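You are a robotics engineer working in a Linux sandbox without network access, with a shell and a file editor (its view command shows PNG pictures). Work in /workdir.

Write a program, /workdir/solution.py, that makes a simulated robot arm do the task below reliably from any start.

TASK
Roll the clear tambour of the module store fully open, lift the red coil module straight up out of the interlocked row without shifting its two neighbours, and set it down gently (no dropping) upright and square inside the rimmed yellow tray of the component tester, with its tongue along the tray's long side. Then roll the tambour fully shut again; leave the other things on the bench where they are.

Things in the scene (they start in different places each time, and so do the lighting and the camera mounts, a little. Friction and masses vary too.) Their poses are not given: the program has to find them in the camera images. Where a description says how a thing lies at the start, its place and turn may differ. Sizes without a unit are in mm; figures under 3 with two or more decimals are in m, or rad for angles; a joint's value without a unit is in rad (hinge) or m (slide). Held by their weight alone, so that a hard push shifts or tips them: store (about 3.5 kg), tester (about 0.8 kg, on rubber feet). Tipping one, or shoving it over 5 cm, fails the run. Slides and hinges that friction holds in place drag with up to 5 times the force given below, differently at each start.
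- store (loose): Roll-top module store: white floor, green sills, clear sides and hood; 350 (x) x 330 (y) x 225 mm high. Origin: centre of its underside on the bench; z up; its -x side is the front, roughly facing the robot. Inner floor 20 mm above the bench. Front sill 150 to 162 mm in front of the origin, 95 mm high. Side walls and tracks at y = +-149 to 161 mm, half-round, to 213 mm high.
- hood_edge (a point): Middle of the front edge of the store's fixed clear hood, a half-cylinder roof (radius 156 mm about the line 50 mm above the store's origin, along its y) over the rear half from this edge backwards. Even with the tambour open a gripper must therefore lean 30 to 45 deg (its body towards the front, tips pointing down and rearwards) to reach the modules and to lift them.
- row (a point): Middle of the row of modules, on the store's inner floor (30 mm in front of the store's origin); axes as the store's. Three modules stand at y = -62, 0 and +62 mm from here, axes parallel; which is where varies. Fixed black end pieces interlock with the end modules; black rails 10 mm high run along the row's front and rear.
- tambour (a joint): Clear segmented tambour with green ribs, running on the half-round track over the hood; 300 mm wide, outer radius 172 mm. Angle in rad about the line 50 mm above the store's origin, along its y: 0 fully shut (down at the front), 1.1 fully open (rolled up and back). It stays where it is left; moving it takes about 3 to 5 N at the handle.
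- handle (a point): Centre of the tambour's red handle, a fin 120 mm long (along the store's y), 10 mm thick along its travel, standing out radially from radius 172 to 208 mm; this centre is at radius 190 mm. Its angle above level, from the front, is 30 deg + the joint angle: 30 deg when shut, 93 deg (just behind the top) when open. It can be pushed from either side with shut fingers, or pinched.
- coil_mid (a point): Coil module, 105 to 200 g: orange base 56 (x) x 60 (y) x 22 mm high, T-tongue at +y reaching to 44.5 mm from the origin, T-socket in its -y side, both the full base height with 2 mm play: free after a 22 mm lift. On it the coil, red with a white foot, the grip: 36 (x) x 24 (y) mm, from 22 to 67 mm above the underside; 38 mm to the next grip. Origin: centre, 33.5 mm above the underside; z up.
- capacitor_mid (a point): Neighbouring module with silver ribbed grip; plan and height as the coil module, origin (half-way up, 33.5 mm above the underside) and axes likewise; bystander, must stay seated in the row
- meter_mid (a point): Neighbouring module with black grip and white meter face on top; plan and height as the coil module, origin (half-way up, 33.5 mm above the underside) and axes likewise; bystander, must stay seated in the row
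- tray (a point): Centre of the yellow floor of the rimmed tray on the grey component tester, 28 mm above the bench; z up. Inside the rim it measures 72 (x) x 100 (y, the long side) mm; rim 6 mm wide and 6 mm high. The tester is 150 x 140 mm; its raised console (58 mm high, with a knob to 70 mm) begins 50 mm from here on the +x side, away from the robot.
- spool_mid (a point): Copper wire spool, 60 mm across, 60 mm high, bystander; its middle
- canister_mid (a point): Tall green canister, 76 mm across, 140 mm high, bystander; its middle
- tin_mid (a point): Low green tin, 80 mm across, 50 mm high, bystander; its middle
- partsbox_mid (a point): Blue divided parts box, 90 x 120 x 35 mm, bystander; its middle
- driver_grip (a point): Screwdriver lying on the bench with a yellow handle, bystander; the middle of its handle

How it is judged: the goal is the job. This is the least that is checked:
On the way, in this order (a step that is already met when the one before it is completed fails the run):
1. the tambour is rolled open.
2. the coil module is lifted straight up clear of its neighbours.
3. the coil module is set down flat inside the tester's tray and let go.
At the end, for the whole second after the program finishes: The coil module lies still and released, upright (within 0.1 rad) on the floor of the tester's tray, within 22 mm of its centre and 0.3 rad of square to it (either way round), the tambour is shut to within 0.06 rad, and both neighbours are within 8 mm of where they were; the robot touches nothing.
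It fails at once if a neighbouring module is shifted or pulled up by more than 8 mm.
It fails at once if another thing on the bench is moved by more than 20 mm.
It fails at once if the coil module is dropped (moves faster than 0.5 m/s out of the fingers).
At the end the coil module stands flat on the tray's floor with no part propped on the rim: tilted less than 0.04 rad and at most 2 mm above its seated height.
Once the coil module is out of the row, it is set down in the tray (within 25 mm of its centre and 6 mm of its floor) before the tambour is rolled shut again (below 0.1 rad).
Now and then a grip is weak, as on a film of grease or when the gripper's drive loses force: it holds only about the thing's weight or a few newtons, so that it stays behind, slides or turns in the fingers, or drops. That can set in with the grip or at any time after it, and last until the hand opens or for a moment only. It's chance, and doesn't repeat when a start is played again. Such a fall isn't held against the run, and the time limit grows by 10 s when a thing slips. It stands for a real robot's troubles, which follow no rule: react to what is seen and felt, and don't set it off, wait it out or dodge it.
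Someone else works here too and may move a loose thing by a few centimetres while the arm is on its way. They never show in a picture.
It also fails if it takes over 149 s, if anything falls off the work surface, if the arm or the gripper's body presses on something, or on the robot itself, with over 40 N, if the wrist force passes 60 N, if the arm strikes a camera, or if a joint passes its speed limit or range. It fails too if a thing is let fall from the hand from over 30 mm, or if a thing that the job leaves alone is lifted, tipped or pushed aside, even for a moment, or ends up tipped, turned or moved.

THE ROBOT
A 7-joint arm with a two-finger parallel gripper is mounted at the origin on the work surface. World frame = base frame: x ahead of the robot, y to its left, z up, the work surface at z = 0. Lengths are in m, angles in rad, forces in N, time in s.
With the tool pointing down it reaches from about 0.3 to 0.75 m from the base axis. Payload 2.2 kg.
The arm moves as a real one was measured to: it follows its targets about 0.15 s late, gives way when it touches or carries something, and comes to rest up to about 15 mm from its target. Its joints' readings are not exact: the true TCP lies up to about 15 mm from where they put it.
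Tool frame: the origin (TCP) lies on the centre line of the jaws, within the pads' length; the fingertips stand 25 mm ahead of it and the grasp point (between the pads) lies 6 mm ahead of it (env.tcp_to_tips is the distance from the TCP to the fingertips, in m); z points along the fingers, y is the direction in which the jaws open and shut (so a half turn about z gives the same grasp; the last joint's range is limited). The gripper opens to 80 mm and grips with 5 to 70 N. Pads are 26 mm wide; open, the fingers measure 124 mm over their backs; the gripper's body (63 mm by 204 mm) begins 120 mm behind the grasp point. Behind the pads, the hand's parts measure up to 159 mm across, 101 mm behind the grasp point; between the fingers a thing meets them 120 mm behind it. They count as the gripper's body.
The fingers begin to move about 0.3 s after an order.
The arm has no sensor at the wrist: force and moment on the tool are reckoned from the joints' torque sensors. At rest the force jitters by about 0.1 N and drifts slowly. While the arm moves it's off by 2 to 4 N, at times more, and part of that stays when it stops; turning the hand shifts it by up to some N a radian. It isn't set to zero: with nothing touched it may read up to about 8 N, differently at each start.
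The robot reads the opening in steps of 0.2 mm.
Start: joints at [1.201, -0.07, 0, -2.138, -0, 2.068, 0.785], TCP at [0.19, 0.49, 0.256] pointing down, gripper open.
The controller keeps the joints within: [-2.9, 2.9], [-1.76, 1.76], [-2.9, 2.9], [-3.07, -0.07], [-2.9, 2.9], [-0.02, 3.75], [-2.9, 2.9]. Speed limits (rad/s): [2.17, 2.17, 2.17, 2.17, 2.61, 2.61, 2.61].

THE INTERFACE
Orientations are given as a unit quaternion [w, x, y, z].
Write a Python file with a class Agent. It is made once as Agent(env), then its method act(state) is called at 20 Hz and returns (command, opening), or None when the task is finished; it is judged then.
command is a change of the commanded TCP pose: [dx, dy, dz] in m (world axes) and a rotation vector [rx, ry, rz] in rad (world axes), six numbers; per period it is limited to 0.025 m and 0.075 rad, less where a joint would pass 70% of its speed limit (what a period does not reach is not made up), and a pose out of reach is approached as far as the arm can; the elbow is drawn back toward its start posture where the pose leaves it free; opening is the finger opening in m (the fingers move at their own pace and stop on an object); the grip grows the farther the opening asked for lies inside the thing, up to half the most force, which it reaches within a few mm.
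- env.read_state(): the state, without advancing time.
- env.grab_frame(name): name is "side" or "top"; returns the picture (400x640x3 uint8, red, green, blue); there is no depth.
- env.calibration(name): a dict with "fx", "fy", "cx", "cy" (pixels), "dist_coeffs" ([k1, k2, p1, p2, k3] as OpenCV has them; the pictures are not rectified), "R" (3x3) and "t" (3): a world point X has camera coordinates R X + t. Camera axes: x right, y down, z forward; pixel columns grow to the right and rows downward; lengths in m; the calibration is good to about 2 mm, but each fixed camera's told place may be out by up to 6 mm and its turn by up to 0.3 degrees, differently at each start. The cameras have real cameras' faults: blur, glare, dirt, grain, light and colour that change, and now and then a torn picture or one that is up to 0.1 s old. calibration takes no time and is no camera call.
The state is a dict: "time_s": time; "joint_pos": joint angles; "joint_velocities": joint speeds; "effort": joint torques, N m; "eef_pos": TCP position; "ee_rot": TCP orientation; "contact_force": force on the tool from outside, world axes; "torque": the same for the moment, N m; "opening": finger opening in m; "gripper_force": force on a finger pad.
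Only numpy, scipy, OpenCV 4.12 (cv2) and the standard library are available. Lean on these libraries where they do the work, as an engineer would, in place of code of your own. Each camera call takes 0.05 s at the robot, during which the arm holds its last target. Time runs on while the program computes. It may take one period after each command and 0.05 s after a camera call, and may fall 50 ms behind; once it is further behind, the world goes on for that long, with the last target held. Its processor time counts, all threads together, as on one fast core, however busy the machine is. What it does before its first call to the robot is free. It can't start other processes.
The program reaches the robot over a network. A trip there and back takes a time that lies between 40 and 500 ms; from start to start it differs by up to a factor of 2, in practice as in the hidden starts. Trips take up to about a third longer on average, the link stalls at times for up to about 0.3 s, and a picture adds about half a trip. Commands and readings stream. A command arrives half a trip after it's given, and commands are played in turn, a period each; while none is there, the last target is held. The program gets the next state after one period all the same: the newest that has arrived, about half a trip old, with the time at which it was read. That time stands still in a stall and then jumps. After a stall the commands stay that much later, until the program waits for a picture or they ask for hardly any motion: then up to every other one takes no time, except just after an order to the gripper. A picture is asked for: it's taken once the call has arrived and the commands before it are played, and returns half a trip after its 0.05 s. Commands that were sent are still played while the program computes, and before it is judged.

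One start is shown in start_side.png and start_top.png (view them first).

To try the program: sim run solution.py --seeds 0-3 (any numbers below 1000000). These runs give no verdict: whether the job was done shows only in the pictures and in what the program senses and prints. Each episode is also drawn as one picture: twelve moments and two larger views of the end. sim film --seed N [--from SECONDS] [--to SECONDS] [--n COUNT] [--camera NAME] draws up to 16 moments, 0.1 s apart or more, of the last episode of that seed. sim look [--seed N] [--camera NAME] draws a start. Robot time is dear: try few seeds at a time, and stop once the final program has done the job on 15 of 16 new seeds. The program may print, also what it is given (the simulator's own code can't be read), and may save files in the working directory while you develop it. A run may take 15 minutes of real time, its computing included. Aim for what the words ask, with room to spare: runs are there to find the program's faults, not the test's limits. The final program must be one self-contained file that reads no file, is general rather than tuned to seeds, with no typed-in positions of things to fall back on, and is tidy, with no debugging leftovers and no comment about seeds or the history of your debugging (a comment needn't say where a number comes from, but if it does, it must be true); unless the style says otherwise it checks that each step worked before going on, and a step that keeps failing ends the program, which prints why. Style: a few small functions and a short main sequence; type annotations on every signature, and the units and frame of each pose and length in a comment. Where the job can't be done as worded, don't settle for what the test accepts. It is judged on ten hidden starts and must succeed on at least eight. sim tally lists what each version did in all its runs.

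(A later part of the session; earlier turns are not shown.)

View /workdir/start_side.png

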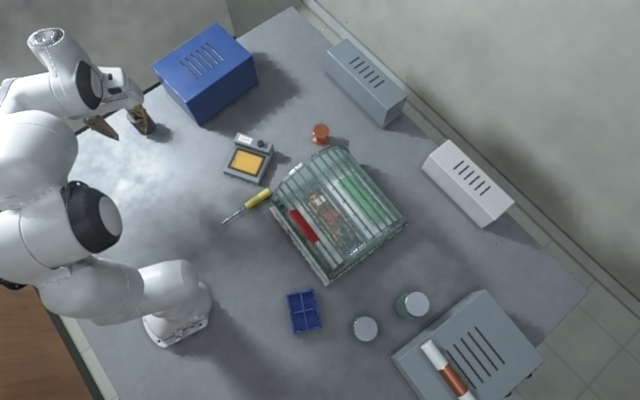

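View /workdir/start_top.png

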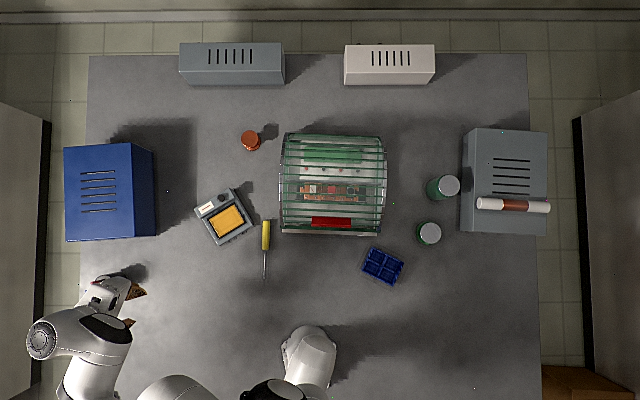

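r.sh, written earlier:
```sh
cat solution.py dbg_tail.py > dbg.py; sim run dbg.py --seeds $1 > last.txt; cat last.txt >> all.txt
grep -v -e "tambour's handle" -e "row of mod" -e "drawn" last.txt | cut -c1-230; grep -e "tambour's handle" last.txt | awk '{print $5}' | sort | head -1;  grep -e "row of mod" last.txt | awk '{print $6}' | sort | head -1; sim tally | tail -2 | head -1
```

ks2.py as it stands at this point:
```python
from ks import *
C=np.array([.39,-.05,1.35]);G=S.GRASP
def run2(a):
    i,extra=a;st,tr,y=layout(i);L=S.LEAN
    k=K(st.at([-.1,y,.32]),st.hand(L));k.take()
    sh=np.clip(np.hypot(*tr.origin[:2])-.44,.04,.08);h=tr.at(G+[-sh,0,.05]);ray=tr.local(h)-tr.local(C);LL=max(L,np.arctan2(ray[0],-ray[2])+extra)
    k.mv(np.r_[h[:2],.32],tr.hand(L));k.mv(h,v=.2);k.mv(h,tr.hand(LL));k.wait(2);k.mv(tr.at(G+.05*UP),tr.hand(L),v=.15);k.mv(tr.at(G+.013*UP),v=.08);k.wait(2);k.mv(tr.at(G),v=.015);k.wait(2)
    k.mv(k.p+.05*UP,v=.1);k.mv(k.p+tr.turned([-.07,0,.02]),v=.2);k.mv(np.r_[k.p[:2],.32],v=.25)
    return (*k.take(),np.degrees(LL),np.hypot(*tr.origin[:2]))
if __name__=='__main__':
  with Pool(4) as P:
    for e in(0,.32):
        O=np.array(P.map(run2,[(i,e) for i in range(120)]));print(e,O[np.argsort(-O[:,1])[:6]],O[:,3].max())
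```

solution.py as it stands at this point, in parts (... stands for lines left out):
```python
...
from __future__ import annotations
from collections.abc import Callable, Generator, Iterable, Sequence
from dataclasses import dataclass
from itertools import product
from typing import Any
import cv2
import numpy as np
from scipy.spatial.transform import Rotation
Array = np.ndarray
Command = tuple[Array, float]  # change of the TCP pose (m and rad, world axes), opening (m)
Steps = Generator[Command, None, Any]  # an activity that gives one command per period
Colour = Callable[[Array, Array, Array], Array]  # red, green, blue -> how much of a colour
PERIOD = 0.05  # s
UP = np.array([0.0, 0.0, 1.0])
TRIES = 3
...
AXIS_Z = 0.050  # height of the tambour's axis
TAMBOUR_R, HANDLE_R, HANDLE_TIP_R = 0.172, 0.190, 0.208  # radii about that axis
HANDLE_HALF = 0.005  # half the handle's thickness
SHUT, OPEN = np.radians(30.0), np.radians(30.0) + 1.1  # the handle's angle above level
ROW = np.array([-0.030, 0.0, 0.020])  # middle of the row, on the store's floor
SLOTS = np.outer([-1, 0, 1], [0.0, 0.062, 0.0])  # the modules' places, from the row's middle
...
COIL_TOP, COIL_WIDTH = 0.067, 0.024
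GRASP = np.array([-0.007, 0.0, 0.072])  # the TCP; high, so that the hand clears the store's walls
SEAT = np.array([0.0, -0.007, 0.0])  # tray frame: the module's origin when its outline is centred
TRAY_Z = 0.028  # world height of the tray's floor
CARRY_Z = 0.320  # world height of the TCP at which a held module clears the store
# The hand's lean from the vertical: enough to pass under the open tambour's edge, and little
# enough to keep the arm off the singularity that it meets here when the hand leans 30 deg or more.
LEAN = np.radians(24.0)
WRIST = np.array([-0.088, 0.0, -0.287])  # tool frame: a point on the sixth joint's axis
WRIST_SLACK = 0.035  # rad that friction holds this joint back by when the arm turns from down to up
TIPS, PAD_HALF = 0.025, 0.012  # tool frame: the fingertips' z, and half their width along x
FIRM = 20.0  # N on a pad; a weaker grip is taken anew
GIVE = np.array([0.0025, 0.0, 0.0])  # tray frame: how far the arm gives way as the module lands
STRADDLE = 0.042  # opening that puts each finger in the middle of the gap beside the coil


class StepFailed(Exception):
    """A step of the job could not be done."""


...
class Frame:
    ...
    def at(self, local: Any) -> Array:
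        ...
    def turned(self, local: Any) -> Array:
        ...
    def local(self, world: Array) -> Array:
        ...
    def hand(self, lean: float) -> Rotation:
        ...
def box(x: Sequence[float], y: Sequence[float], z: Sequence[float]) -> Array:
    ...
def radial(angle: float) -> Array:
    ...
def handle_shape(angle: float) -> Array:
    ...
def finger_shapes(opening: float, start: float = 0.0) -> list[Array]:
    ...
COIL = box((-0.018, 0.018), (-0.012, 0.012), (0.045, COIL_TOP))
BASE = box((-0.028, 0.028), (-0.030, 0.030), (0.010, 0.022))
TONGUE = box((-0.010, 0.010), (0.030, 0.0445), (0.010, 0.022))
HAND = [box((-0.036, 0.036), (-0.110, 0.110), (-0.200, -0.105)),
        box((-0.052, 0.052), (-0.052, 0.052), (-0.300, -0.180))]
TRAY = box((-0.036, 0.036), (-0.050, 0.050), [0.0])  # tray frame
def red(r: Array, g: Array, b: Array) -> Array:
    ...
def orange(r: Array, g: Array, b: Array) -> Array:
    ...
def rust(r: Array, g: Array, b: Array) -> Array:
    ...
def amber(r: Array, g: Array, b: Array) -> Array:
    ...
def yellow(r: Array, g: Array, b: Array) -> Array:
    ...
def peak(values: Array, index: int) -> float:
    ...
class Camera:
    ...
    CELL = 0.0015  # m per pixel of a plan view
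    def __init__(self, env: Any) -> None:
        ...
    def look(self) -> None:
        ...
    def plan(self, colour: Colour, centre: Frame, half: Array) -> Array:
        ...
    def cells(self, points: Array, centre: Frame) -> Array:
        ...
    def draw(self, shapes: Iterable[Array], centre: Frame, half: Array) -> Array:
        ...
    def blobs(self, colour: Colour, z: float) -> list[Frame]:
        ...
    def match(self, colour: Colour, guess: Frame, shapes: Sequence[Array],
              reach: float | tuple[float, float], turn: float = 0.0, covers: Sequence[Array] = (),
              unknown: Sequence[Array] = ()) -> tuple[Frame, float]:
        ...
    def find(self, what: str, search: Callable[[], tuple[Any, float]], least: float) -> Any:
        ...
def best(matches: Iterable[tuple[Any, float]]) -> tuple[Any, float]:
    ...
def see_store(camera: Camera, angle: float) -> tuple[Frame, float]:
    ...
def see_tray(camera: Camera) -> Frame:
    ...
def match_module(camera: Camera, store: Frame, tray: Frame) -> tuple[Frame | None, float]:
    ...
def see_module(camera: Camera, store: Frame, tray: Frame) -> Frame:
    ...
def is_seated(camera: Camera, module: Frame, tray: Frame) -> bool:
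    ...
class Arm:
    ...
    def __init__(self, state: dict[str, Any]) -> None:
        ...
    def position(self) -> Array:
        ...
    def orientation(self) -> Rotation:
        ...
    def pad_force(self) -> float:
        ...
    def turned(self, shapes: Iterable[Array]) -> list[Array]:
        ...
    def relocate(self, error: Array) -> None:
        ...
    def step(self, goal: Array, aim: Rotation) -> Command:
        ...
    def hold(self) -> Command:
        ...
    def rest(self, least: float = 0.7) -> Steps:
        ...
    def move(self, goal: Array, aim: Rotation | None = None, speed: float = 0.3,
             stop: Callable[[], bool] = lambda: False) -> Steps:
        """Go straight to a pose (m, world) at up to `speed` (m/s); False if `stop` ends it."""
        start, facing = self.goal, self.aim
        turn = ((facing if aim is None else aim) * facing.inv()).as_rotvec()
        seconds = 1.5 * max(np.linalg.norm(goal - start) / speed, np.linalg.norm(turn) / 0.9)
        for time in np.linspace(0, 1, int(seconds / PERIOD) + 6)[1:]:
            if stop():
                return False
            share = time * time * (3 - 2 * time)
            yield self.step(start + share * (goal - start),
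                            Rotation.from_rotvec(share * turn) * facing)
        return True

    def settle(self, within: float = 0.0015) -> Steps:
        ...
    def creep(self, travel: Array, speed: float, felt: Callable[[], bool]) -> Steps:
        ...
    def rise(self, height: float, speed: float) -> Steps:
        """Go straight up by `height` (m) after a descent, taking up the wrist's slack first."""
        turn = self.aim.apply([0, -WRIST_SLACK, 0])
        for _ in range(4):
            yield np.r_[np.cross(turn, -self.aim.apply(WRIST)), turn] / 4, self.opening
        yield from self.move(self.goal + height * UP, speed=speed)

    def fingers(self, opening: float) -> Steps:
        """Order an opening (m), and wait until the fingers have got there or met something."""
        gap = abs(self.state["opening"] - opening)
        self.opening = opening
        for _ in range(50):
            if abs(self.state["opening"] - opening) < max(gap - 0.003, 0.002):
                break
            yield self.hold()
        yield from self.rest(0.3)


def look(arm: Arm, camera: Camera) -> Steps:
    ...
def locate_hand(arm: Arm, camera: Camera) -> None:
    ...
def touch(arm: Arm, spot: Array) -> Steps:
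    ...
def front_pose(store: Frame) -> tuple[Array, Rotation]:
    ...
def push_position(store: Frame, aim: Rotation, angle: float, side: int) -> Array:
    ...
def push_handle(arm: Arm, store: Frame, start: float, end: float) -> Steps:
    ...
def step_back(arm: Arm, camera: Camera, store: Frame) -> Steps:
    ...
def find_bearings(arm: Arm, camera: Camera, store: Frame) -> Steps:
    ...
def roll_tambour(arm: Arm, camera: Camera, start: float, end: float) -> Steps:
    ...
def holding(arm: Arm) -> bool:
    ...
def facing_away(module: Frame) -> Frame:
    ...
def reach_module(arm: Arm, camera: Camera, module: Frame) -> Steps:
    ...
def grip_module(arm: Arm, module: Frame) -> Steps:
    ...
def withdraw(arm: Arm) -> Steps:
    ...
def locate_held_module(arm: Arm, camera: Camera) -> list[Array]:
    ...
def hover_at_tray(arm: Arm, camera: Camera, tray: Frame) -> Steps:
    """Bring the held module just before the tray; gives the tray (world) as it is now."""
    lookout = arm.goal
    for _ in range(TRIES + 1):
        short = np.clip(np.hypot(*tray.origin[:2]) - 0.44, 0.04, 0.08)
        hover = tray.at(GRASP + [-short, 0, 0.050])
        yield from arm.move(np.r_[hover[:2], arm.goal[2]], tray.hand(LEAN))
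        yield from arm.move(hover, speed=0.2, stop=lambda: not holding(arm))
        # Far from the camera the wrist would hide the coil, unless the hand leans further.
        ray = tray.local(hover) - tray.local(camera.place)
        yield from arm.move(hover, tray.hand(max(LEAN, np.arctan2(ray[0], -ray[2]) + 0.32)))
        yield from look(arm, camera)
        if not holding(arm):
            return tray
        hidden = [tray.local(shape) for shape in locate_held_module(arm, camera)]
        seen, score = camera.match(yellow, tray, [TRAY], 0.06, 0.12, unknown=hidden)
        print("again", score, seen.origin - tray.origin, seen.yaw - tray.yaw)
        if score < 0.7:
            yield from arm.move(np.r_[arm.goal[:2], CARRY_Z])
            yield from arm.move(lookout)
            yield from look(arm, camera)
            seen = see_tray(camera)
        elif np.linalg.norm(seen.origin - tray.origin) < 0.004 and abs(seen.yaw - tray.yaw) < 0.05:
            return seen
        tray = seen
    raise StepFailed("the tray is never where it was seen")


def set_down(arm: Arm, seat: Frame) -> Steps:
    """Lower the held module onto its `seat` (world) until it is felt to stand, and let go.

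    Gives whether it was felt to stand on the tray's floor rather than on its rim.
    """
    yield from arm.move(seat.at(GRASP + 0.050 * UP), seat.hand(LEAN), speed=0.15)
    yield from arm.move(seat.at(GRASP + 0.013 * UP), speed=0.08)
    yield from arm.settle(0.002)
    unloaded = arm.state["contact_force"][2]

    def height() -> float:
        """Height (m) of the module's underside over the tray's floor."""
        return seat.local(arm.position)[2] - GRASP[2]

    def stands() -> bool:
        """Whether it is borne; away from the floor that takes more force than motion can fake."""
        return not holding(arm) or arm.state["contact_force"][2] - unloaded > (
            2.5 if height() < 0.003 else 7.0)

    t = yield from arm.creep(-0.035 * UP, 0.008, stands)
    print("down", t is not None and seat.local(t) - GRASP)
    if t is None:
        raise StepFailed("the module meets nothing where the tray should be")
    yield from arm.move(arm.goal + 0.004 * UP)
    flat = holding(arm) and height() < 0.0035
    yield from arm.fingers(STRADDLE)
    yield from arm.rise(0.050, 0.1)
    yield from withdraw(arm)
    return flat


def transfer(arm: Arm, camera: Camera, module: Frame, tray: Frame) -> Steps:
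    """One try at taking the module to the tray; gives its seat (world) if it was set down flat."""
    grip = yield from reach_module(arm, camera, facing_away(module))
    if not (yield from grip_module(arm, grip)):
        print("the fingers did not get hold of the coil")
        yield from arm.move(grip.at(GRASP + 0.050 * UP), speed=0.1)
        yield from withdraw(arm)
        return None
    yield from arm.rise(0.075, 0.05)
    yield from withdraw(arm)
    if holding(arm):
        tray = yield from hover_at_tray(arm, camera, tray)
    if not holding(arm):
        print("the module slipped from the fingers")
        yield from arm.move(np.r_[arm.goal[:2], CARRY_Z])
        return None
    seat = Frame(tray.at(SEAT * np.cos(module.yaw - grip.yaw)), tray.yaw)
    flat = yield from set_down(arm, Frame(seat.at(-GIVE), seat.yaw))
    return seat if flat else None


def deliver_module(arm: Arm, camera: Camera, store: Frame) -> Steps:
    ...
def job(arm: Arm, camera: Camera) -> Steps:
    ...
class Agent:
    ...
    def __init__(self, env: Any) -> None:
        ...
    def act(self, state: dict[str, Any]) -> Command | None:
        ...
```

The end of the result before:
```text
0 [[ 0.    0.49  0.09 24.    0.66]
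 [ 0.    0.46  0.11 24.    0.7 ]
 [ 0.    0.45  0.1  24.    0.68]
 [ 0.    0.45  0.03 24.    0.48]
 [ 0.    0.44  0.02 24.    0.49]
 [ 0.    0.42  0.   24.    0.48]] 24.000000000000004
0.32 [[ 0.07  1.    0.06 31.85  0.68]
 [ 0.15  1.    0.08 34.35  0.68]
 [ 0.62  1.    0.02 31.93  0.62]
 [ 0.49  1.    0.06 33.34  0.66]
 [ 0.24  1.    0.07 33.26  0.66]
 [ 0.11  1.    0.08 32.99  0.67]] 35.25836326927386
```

```bash
cd /workdir; sed -i 's|np.linalg.norm(turn) / 0.9|np.linalg.norm(turn) / 0.6|' solution.py; sed -i 's|norm(rv)/.9|norm(rv)/.6|' ks.py; sed -i 's/for e in(0,.32)/for e in(.32,)/' ks2.py; python3 ks2.py; sh r.sh 9-12 | grep -v -e "^ *bias" ; grep -e "^seed [0-9]*:" -e "row of mod" last.txt | awk '/^seed/{printf "\n%s %s ",$1,$2;next} /row of/{$1="";$2="";$3="";$4="";$5="";$6="";printf "%s",$0}' | tr -s ' '
```

```text
0.32 [[ 0.32  1.    0.02 31.93  0.62]
 [ 0.07  1.    0.07 33.34  0.66]
 [ 0.18  1.    0.05 34.3   0.69]
 [ 0.04  1.    0.06 32.23  0.66]
 [ 0.37  1.    0.04 32.76  0.65]
 [ 0.2   1.    0.04 31.81  0.61]] 35.25836326927386
seed 9: ran (93.62 s, 0.17 s of it while the program computed)
  peaks (forces smoothed over 0.04 s; joint_speed as a share of its limit): {'wrist_N': 8.21, 'joint_speed': 0.53}; upsets: ['tester was moved 22 mm at 52.0 s']
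  printed:
       11.5 the fingers            0.90 [ 481.6 -111.3  231.6] 0.0
       11.5 the fingers            0.90 [ 481.5 -111.4  231.6] 0.0
    drag [0.  0.  0.  2.8 2.5 2.4 2.4 2.3 2.3 2.5 2.4 2.4 2.3 2.3 2.2] -0.002188049817144162
    tambour at 1.102 rad
       27.5 the tester's tray      0.96 [619.  294.9  28. ] 0.746
       27.5 the coil module upright 0.91 [ 674.  -109.4   20. ] 0.042
       30.6 the fingers            0.92 [ 577.6 -114.2  148.3] 0.0
       30.6 the coil               0.86 [ 674.1 -109.9   20. ] 0.042
    coil top [-0.00179222 -0.00019198 -0.00044892]
    grip 0.021912 34.96588110923767 [ 0.00010226 -0.00033947  0.00069763]
       53.8 the held coil          0.95 [550.5 232.  138.1] 0.0
    again 0.7434161305427551 [-0.01825204 -0.00995721  0.        ] -0.007176289558410653
       56.6 the held coil          0.93 [534.4 226.1 137.8] 0.0
    again 0.9521301984786987 [-0.00181416 -0.00110552  0.        ] 0.025191929340362518
    down [0.00086728 0.00025922 0.00067309]
    final (array([-0.00066736, -0.00148018,  0.        ]), 0.9033852815628052)
       72.6 the fingers            0.94 [ 479.5 -118.7  225.4] 0.0
    drag [0.  0.  0.  2.  2.8 2.9 3.1 3.2 3.2 3.  2.8 2.7 2.7 2.6 2.5] 0.001491679777070279
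    tambour at 0.001 rad
    done
    data/r215254923.pkl
seed 10: ran (86.95 s, 0.17 s of it while the program computed)
  peaks (forces smoothed over 0.04 s; joint_speed as a share of its limit): {'wrist_N': 8.65, 'joint_speed': 0.38}
  printed:
       11.8 the fingers            0.97 [429.8 -79.1 232.2] 0.0
       11.8 the fingers            0.98 [429.9 -79.1 232. ] 0.0
    drag [0.  0.  2.  2.4 2.3 2.3 2.3 2.4 2.4 2.4 2.3 2.3] 0.004807382687029318
    tambour at 1.108 rad
       27.1 the tester's tray      0.95 [567.7 235.2  28. ] 0.47
       27.1 the coil module upright 0.97 [644.1 -60.3  20. ] -0.168
       30.2 the fingers            0.93 [549.  -48.  148.4] 0.0
       30.2 the coil               0.97 [644.3 -59.9  20. ] -0.168
    coil top [-0.00432491 -0.00138813 -0.00067378]
    grip 0.021912 34.92540702223778 [2.43510037e-05 1.36145820e-04 9.21194246e-04]
       52.8 the held coil          0.96 [487.2 193.9 139.1] 0.0
    again 0.9456997513771057 [6.66376538e-05 8.23694150e-05 0.00000000e+00] -0.0036455759406089916
    down [ 0.00035395 -0.00031605  0.0015948 ]
    final (array([-0.00261165,  0.00023319,  0.        ]), 0.9576051235198975)
       66.7 the fingers            0.98 [435.9 -82.  226.8] 0.0
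    drag [0.  0.  0.  2.3 2.5 2.6 2.8 2.9 2.9 2.9 2.8 2.7 2.6 2.6 2.5] 0.003066980225014697
    tambour at 0.016 rad
    done
    data/r215251916.pkl
seed 11: ran (98.69 s, 0.17 s of it while the program computed)
  peaks (forces smoothed over 0.04 s; joint_speed as a share of its limit): {'wrist_N': 11.34, 'joint_speed': 0.39}
  printed:
       12.7 the fingers            0.98 [375.4 -14.1 232.6] 0.0
       12.7 the fingers            0.97 [375.7 -14.2 231.9] 0.0
    drag [0.  0.  0.  2.6 2.5 2.4 2.4 2.3 2.3 2.3 2.4 2.4 2.4 2.3 2.3] 0.0038460726308049624
    tambour at 1.105 rad
       30.2 the tester's tray      0.98 [458.9 301.8  28. ] 0.685
       30.2 the coil module upright 0.97 [594.9   6.5  20. ] -0.207
       34.0 the fingers            0.90 [496.1  23.  147.7] 0.0
       34.0 the coil               0.98 [595.2   7.6  20. ] -0.207
    coil top [-0.00303124 -0.00185543 -0.00113406]
    grip 0.022078 34.92036089301109 [0.00150209 0.0005152  0.00024955]
       59.6 the held coil          0.92 [391.1 247.4 139. ] 0.0
    again 0.9300602078437805 [-6.14242742e-05  5.04028146e-04  0.00000000e+00] 0.0016271726787090435
    down [-0.00216598  0.00062745  0.00294322]
    final (array([-0.00649523,  0.00022014,  0.        ]), 0.9252175688743591)
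       77.5 the fingers            0.98 [386.6 -11.9 229.5] 0.0
    drag [0.  0.  0.  0.  2.7 2.9 3.  3.2 3.3 3.1 2.9 2.8 2.8 2.7 2.6] 0.001969109871368901
    tambour at 0.004 rad
    done
    data/r215259733.pkl
seed 12: ran (94.92 s, 0.19 s of it while the program computed)
  peaks (forces smoothed over 0.04 s; joint_speed as a share of its limit): {'wrist_N': 9.6, 'joint_speed': 0.39}
  printed:
       11.7 the fingers            0.97 [415.3  13.8 232.1] 0.0
       11.7 the fingers            0.97 [415.2  13.7 232. ] 0.0
    drag [0.  0.  0.  2.6 2.5 2.4 2.3 2.3 2.3 2.4 2.4 2.4 2.3 2.3] 0.006311052554731453
    tambour at 1.105 rad
       28.9 the tester's tray      0.95 [443.  280.1  28. ] 0.865
       28.9 the coil module upright 0.97 [615.8 -24.8  20. ] -0.169
       32.1 the fingers            0.95 [519.6 -10.1 147.9] 0.0
       32.1 the coil               0.97 [615.5 -24.5  20. ] -0.169
    coil top [-0.00322846 -0.00058987 -0.00078072]
    grip 0.021912 34.95691940188408 [-8.41429349e-05 -2.13719548e-04  9.89501571e-04]
       57.5 the held coil          0.97 [383.9 215.8 138.5] 0.0
    again 0.9459589719772339 [6.36081172e-05 1.87257147e-04 0.00000000e+00] -0.003054166734218655
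    down [-0.00104468  0.00093676  0.00047737]
    final (array([-0.00076212,  0.00144866,  0.        ]), 0.9689499735832214)
       73.4 the fingers            0.97 [422.7   5.9 225.7] 0.0
    drag [0.  0.  0.  2.6 2.8 2.9 3.  3.1 3.2 3.  2.8 2.7 2.7 2.6 2.5] 0.0012467958800517834
    tambour at -0.011 rad
    done
    data/r215257723.pkl
4 run
0.80
0.50
version 8, dbg.py: 4 runs, on seeds 9-12; peak wrist force 11 N, highest fall 0 mm, largest shift of a thing to be left alone 2 mm

seed 9: [ 676.8 -109.4 20. ] 0.043 [ 677.4 -109.2 20. ] 0.046 [ 677.4 -109.2 20. ] 0.046 [ 672.1 -111.1 20. ] 0.042 [ 673. -109.5 20. ] 0.052 [ 672.5 -109.5 20. ] 0.043
seed 10: [ 630.3 -119.6 20. ] -0.174 [ 630.4 -119.1 20. ] -0.171 [ 630.4 -119.1 20. ] -0.171 [ 631.4 -119.4 20. ] -0.168 [ 630.8 -122.3 20. ] -0.17 [ 630.6 -122.3 20. ] -0.177
seed 11: [581.8 -53. 20. ] -0.208 [581.7 -53.7 20. ] -0.209 [581.7 -53.7 20. ] -0.209 [582.1 -53.2 20. ] -0.207 [582.2 -54.7 20. ] -0.212 [581.4 -55.2 20. ] -0.211
seed 12: [613.9 -24.1 20. ] -0.16 [614. -24.2 20. ] -0.157 [614. -24.2 20. ] -0.157 [615.5 -23.8 20. ] -0.169 [615.9 -23.9 20. ] -0.166 [616.4 -23.5 20. ] -0.158
```

```bash
cd /workdir; python3 - <<'E'
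s=open('solution.py').read()
def rep(a,b):
    global s
    assert s.count(a)==1,(a,s.count(a));s=s.replace(a,b)
def cut(a,b,new):
    global s
    i=s.index(a);j=s.index(b,i);s=s[:i]+new+s[j:]
cut("    def rise(","    def fingers(",'''    def reverse(self, way: int) -> Steps:
        """Take up the wrist's slack before going up (+1) after down, or down (-1) after up."""
        turn = self.aim.apply([0, -way * WRIST_SLACK, 0])
        for _ in range(4):
            yield np.r_[np.cross(turn, -self.aim.apply(WRIST)), turn] / 4, self.opening

''')
rep("    yield from arm.rise(0.050, 0.1)\n","    yield from arm.reverse(+1)\n    yield from arm.move(arm.goal + 0.050 * UP, speed=0.1)\n")
rep("    yield from arm.rise(0.075, 0.05)\n","    yield from arm.reverse(+1)\n    yield from arm.move(arm.goal + 0.075 * UP, speed=0.05)\n")
rep("    lookout = arm.goal\n","    lookout = arm.goal\n    yield from arm.reverse(-1)\n")
rep("GRASP + 0.013 * UP","GRASP + 0.015 * UP")
rep("GIVE = np.array([0.0025, 0.0, 0.0])  # tray frame: how far the arm gives way as the module lands\n","")
rep('''    flat = yield from set_down(arm, Frame(seat.at(-GIVE), seat.yaw))
    return seat if flat else None''','''    return seat if (yield from set_down(arm, seat)) else None''')
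open('solution.py','w').write(s)
E
sh r.sh 100-103 | grep -v -e "^ *bias" ; F=$(grep data/r last.txt | head -1); python3 plot.py $F 40 72
```

View /workdir/z.png

```text
seed 100: ran (142.72 s, 0.22 s of it while the program computed)
  peaks (forces smoothed over 0.04 s; joint_speed as a share of its limit): {'wrist_N': 8.44, 'joint_speed': 0.42}
  printed:
       11.7 the fingers            0.94 [472.5 -85.4 231.6] 0.0
       11.7 the fingers            0.94 [472.6 -85.2 231.3] 0.0
    drag [0.  0.  0.  2.3 2.3 2.3 2.3 2.3 2.4 2.4 2.4 2.3 2.3] 0.003753938241880946
    tambour at 1.108 rad
       28.0 the tester's tray      0.96 [615.  359.3  28. ] 0.651
       28.0 the coil module upright 0.97 [689.1 -62.3  20. ] -0.203
       31.3 the fingers            0.94 [593.5 -46.4 148.1] 0.0
       31.3 the coil               0.97 [688.7 -62.   20. ] -0.203
    coil top [-0.00480271 -0.00144746 -0.000727  ]
    grip 0.021912 34.98636245727539 [7.16229453e-05 1.00011404e-04 8.89895306e-04]
    the module slipped from the fingers
       53.3 the coil module upright 0.98 [691.2 -60.6  20. ] -0.203
       56.7 the fingers            0.80 [593.4 -39.1 141.1] 0.0
       56.7 the coil               0.96 [691.6 -60.8  20. ] -0.203
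    coil top [-0.00688023  0.00131172 -0.00154132]
    grip 0.021414 34.993854984641075 [-1.80007581e-04  8.08391551e-05  1.19117796e-03]
    the module slipped from the fingers
       78.0 the coil module upright 0.97 [691.5 -60.8  20. ] -0.203
       81.4 the fingers            0.87 [594.7 -40.2 141.4] 0.0
       81.4 the coil               0.97 [690.8 -60.9  20. ] -0.203
    coil top [-0.00692596  0.0013835  -0.00160343]
    grip 0.02158 34.99470815062523 [-1.33019343e-03 -8.45301744e-05 -4.31513051e-05]
      104.8 the held coil          0.95 [547.8 304.2 149.3] 0.0
    again 0.9582058191299438 [0.00064635 0.00051177 0.        ] -0.013003274202346815
    down [-0.00010481 -0.00016424 -0.00114457]
    final (array([ 9.51702610e-04, -2.43746722e-06,  0.00000000e+00]), 0.9597493410110474)
      121.3 the fingers            0.96 [483.6 -79.2 227.6] 0.0
    drag [0.  0.  0.  1.7 2.4 2.6 2.7 2.8 2.9 2.9 2.9 2.7 2.6 2.6 2.5] 0.0031927271314197083
    tambour at 0.016 rad
    done
    data/r215388374.pkl
seed 101: ran (94.32 s, 0.12 s of it while the program computed)
  peaks (forces smoothed over 0.04 s; joint_speed as a share of its limit): {'wrist_N': 12.08, 'joint_speed': 0.37}
  printed:
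       12.6 the fingers            0.98 [ 350.4 -179.8  233.2] 0.0
       12.6 the fingers            0.99 [ 350.3 -179.8  233.1] 0.0
    drag [0.  0.  0.  2.7 2.4 2.3 2.4 2.4 2.4 2.4 2.3 2.3] 0.004687787495436481
    tambour at 1.105 rad
       28.9 the tester's tray      0.97 [455.2 364.8  28. ] 0.578
       28.9 the coil module upright 0.98 [ 550.8 -129.9   20. ] -0.016
       32.6 the fingers            0.97 [ 452.2 -131.   148.8] 0.0
       32.6 the coil               0.99 [ 550.7 -129.5   20. ] -0.016
    coil top [-0.00235093  0.00190098 -0.00076517]
    grip 0.021912 34.96720030903816 [0.00135035 0.00013044 0.00013456]
       56.0 the held coil          0.96 [386.1 305.4 146.1] 0.0
    again 0.966110110282898 [0.0006139  0.00043922 0.        ] 0.010831216573715219
    down [-8.85501364e-06 -1.91185410e-04  1.67166274e-03]
    final (array([1.87718587e-03, 4.93087918e-05, 0.00000000e+00]), 0.9462754726409912)
       73.1 the fingers            0.99 [ 352.3 -174.3  229.8] 0.0
    drag [0.  0.  0.  1.1 2.7 2.9 3.  3.2 3.3 3.2 2.9 2.7 2.8 2.7 2.6] 0.0012812944450072232
    tambour at 0.004 rad
    done
    data/r215357452.pkl
seed 102: ran (91.67 s, 0.11 s of it while the program computed)
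  peaks (forces smoothed over 0.04 s; joint_speed as a share of its limit): {'wrist_N': 12.08, 'joint_speed': 0.49}; upsets: ['tester was moved 26 mm at 51.4 s']
  printed:
       11.3 the fingers            0.98 [375.2 -34.1 232.5] 0.0
       11.3 the fingers            0.98 [375.3 -34.3 232.5] 0.0
    drag [0.  0.  1.5 2.6 2.4 2.4 2.3 2.3 2.3 2.4 2.4 2.4 2.3 2.3] 0.003184005808518892
    tambour at 1.102 rad
       27.9 the tester's tray      0.98 [502.6 409.1  28. ] 0.482
       27.9 the coil module upright 0.98 [ 565.5 -132.8   20. ] -0.114
       31.1 the fingers            0.89 [ 467.3 -125.5  148.1] 0.0
       31.1 the coil               0.99 [ 565.4 -132.8   20. ] -0.114
    coil top [-0.00294778 -0.00170037 -0.00040969]
    grip 0.021912 34.97737482190132 [-1.19324005e-03  2.93854637e-04  9.76956003e-05]
       53.7 the held coil          0.91 [433.7 355.9 147.1] 0.0
    again 0.8533201217651367 [-0.02270899  0.00955195  0.        ] 0.015330946445465066
       56.3 the held coil          0.92 [408.1 372.7 143.5] 0.0
    again 0.9804788827896118 [-0.00110731 -0.00101827  0.        ] -0.024255117177963248
    down [ 4.35984010e-04 -3.63546417e-04  6.65579657e-05]
    final (array([0.00278602, 0.00183446, 0.        ]), 0.9248424768447876)
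       71.8 the fingers            0.97 [371.3 -35.4 228.9] 0.0
    drag [0.  0.  0.  1.6 2.7 2.9 3.1 3.2 3.3 3.1 2.9 2.8 2.8 2.7 2.6] 0.0019403206887680224
    tambour at 0.004 rad
    done
    data/r215356253.pkl
seed 103: ran (93.71 s, 0.07 s of it while the program computed)
  peaks (forces smoothed over 0.04 s; joint_speed as a share of its limit): {'wrist_N': 8.28, 'joint_speed': 0.36}; upsets: ['tester was moved 18 mm at 52.6 s']
  printed:
       11.8 the fingers            0.98 [ 436.5 -166.9  231.8] 0.0
       11.8 the fingers            0.98 [ 436.5 -167.1  231.8] 0.0
    drag [0.  0.  0.  2.5 2.4 2.4 2.3 2.3 2.3 2.5 2.4 2.4 2.3 2.3] -0.0014861168337927976
    tambour at 1.102 rad
       27.6 the tester's tray      0.97 [369.6 409.7  28. ] 0.432
       27.6 the coil module upright 0.98 [ 629.6 -108.1   20. ] 0.071
       30.8 the fingers            0.95 [ 531.2 -117.3  148. ] 0.0
       30.8 the coil               0.98 [ 629.7 -108.1   20. ] 0.071
    coil top [-0.00147871 -0.00015768 -0.00073375]
    grip 0.021912 34.930536299943924 [1.21112119e-04 2.17678137e-05 8.04966060e-04]
       54.5 the held coil          0.92 [298.2 354.6 148.4] 0.0
    again 0.8979615569114685 [-0.00020466 -0.01773104  0.        ] 0.016919960975646964
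       56.4 the held coil          0.92 [296.5 349.5 147.4] 0.0
    again 0.9453131556510925 [6.79725901e-05 4.66569001e-06 0.00000000e+00] -0.010558015108108498
    down [-0.00126839  0.0008692  -0.00058176]
    final (array([0.00019426, 0.00167644, 0.        ]), 0.9540168046951294)
       74.2 the fingers            0.99 [ 433.1 -164.   230.6] 0.0
    drag [0.  0.  0.  2.1 2.8 3.  3.2 3.2 3.3 3.1 2.9 2.7 2.7 2.7 2.6] 0.001410703393587676
    tambour at -0.002 rad
    done
    data/r215357422.pkl
4 run
0.85
0.48
version 9, dbg.py: 4 runs, on seeds 100-103; peak wrist force 12 N, highest fall 0 mm, largest shift of a thing to be left alone 1 mm
```

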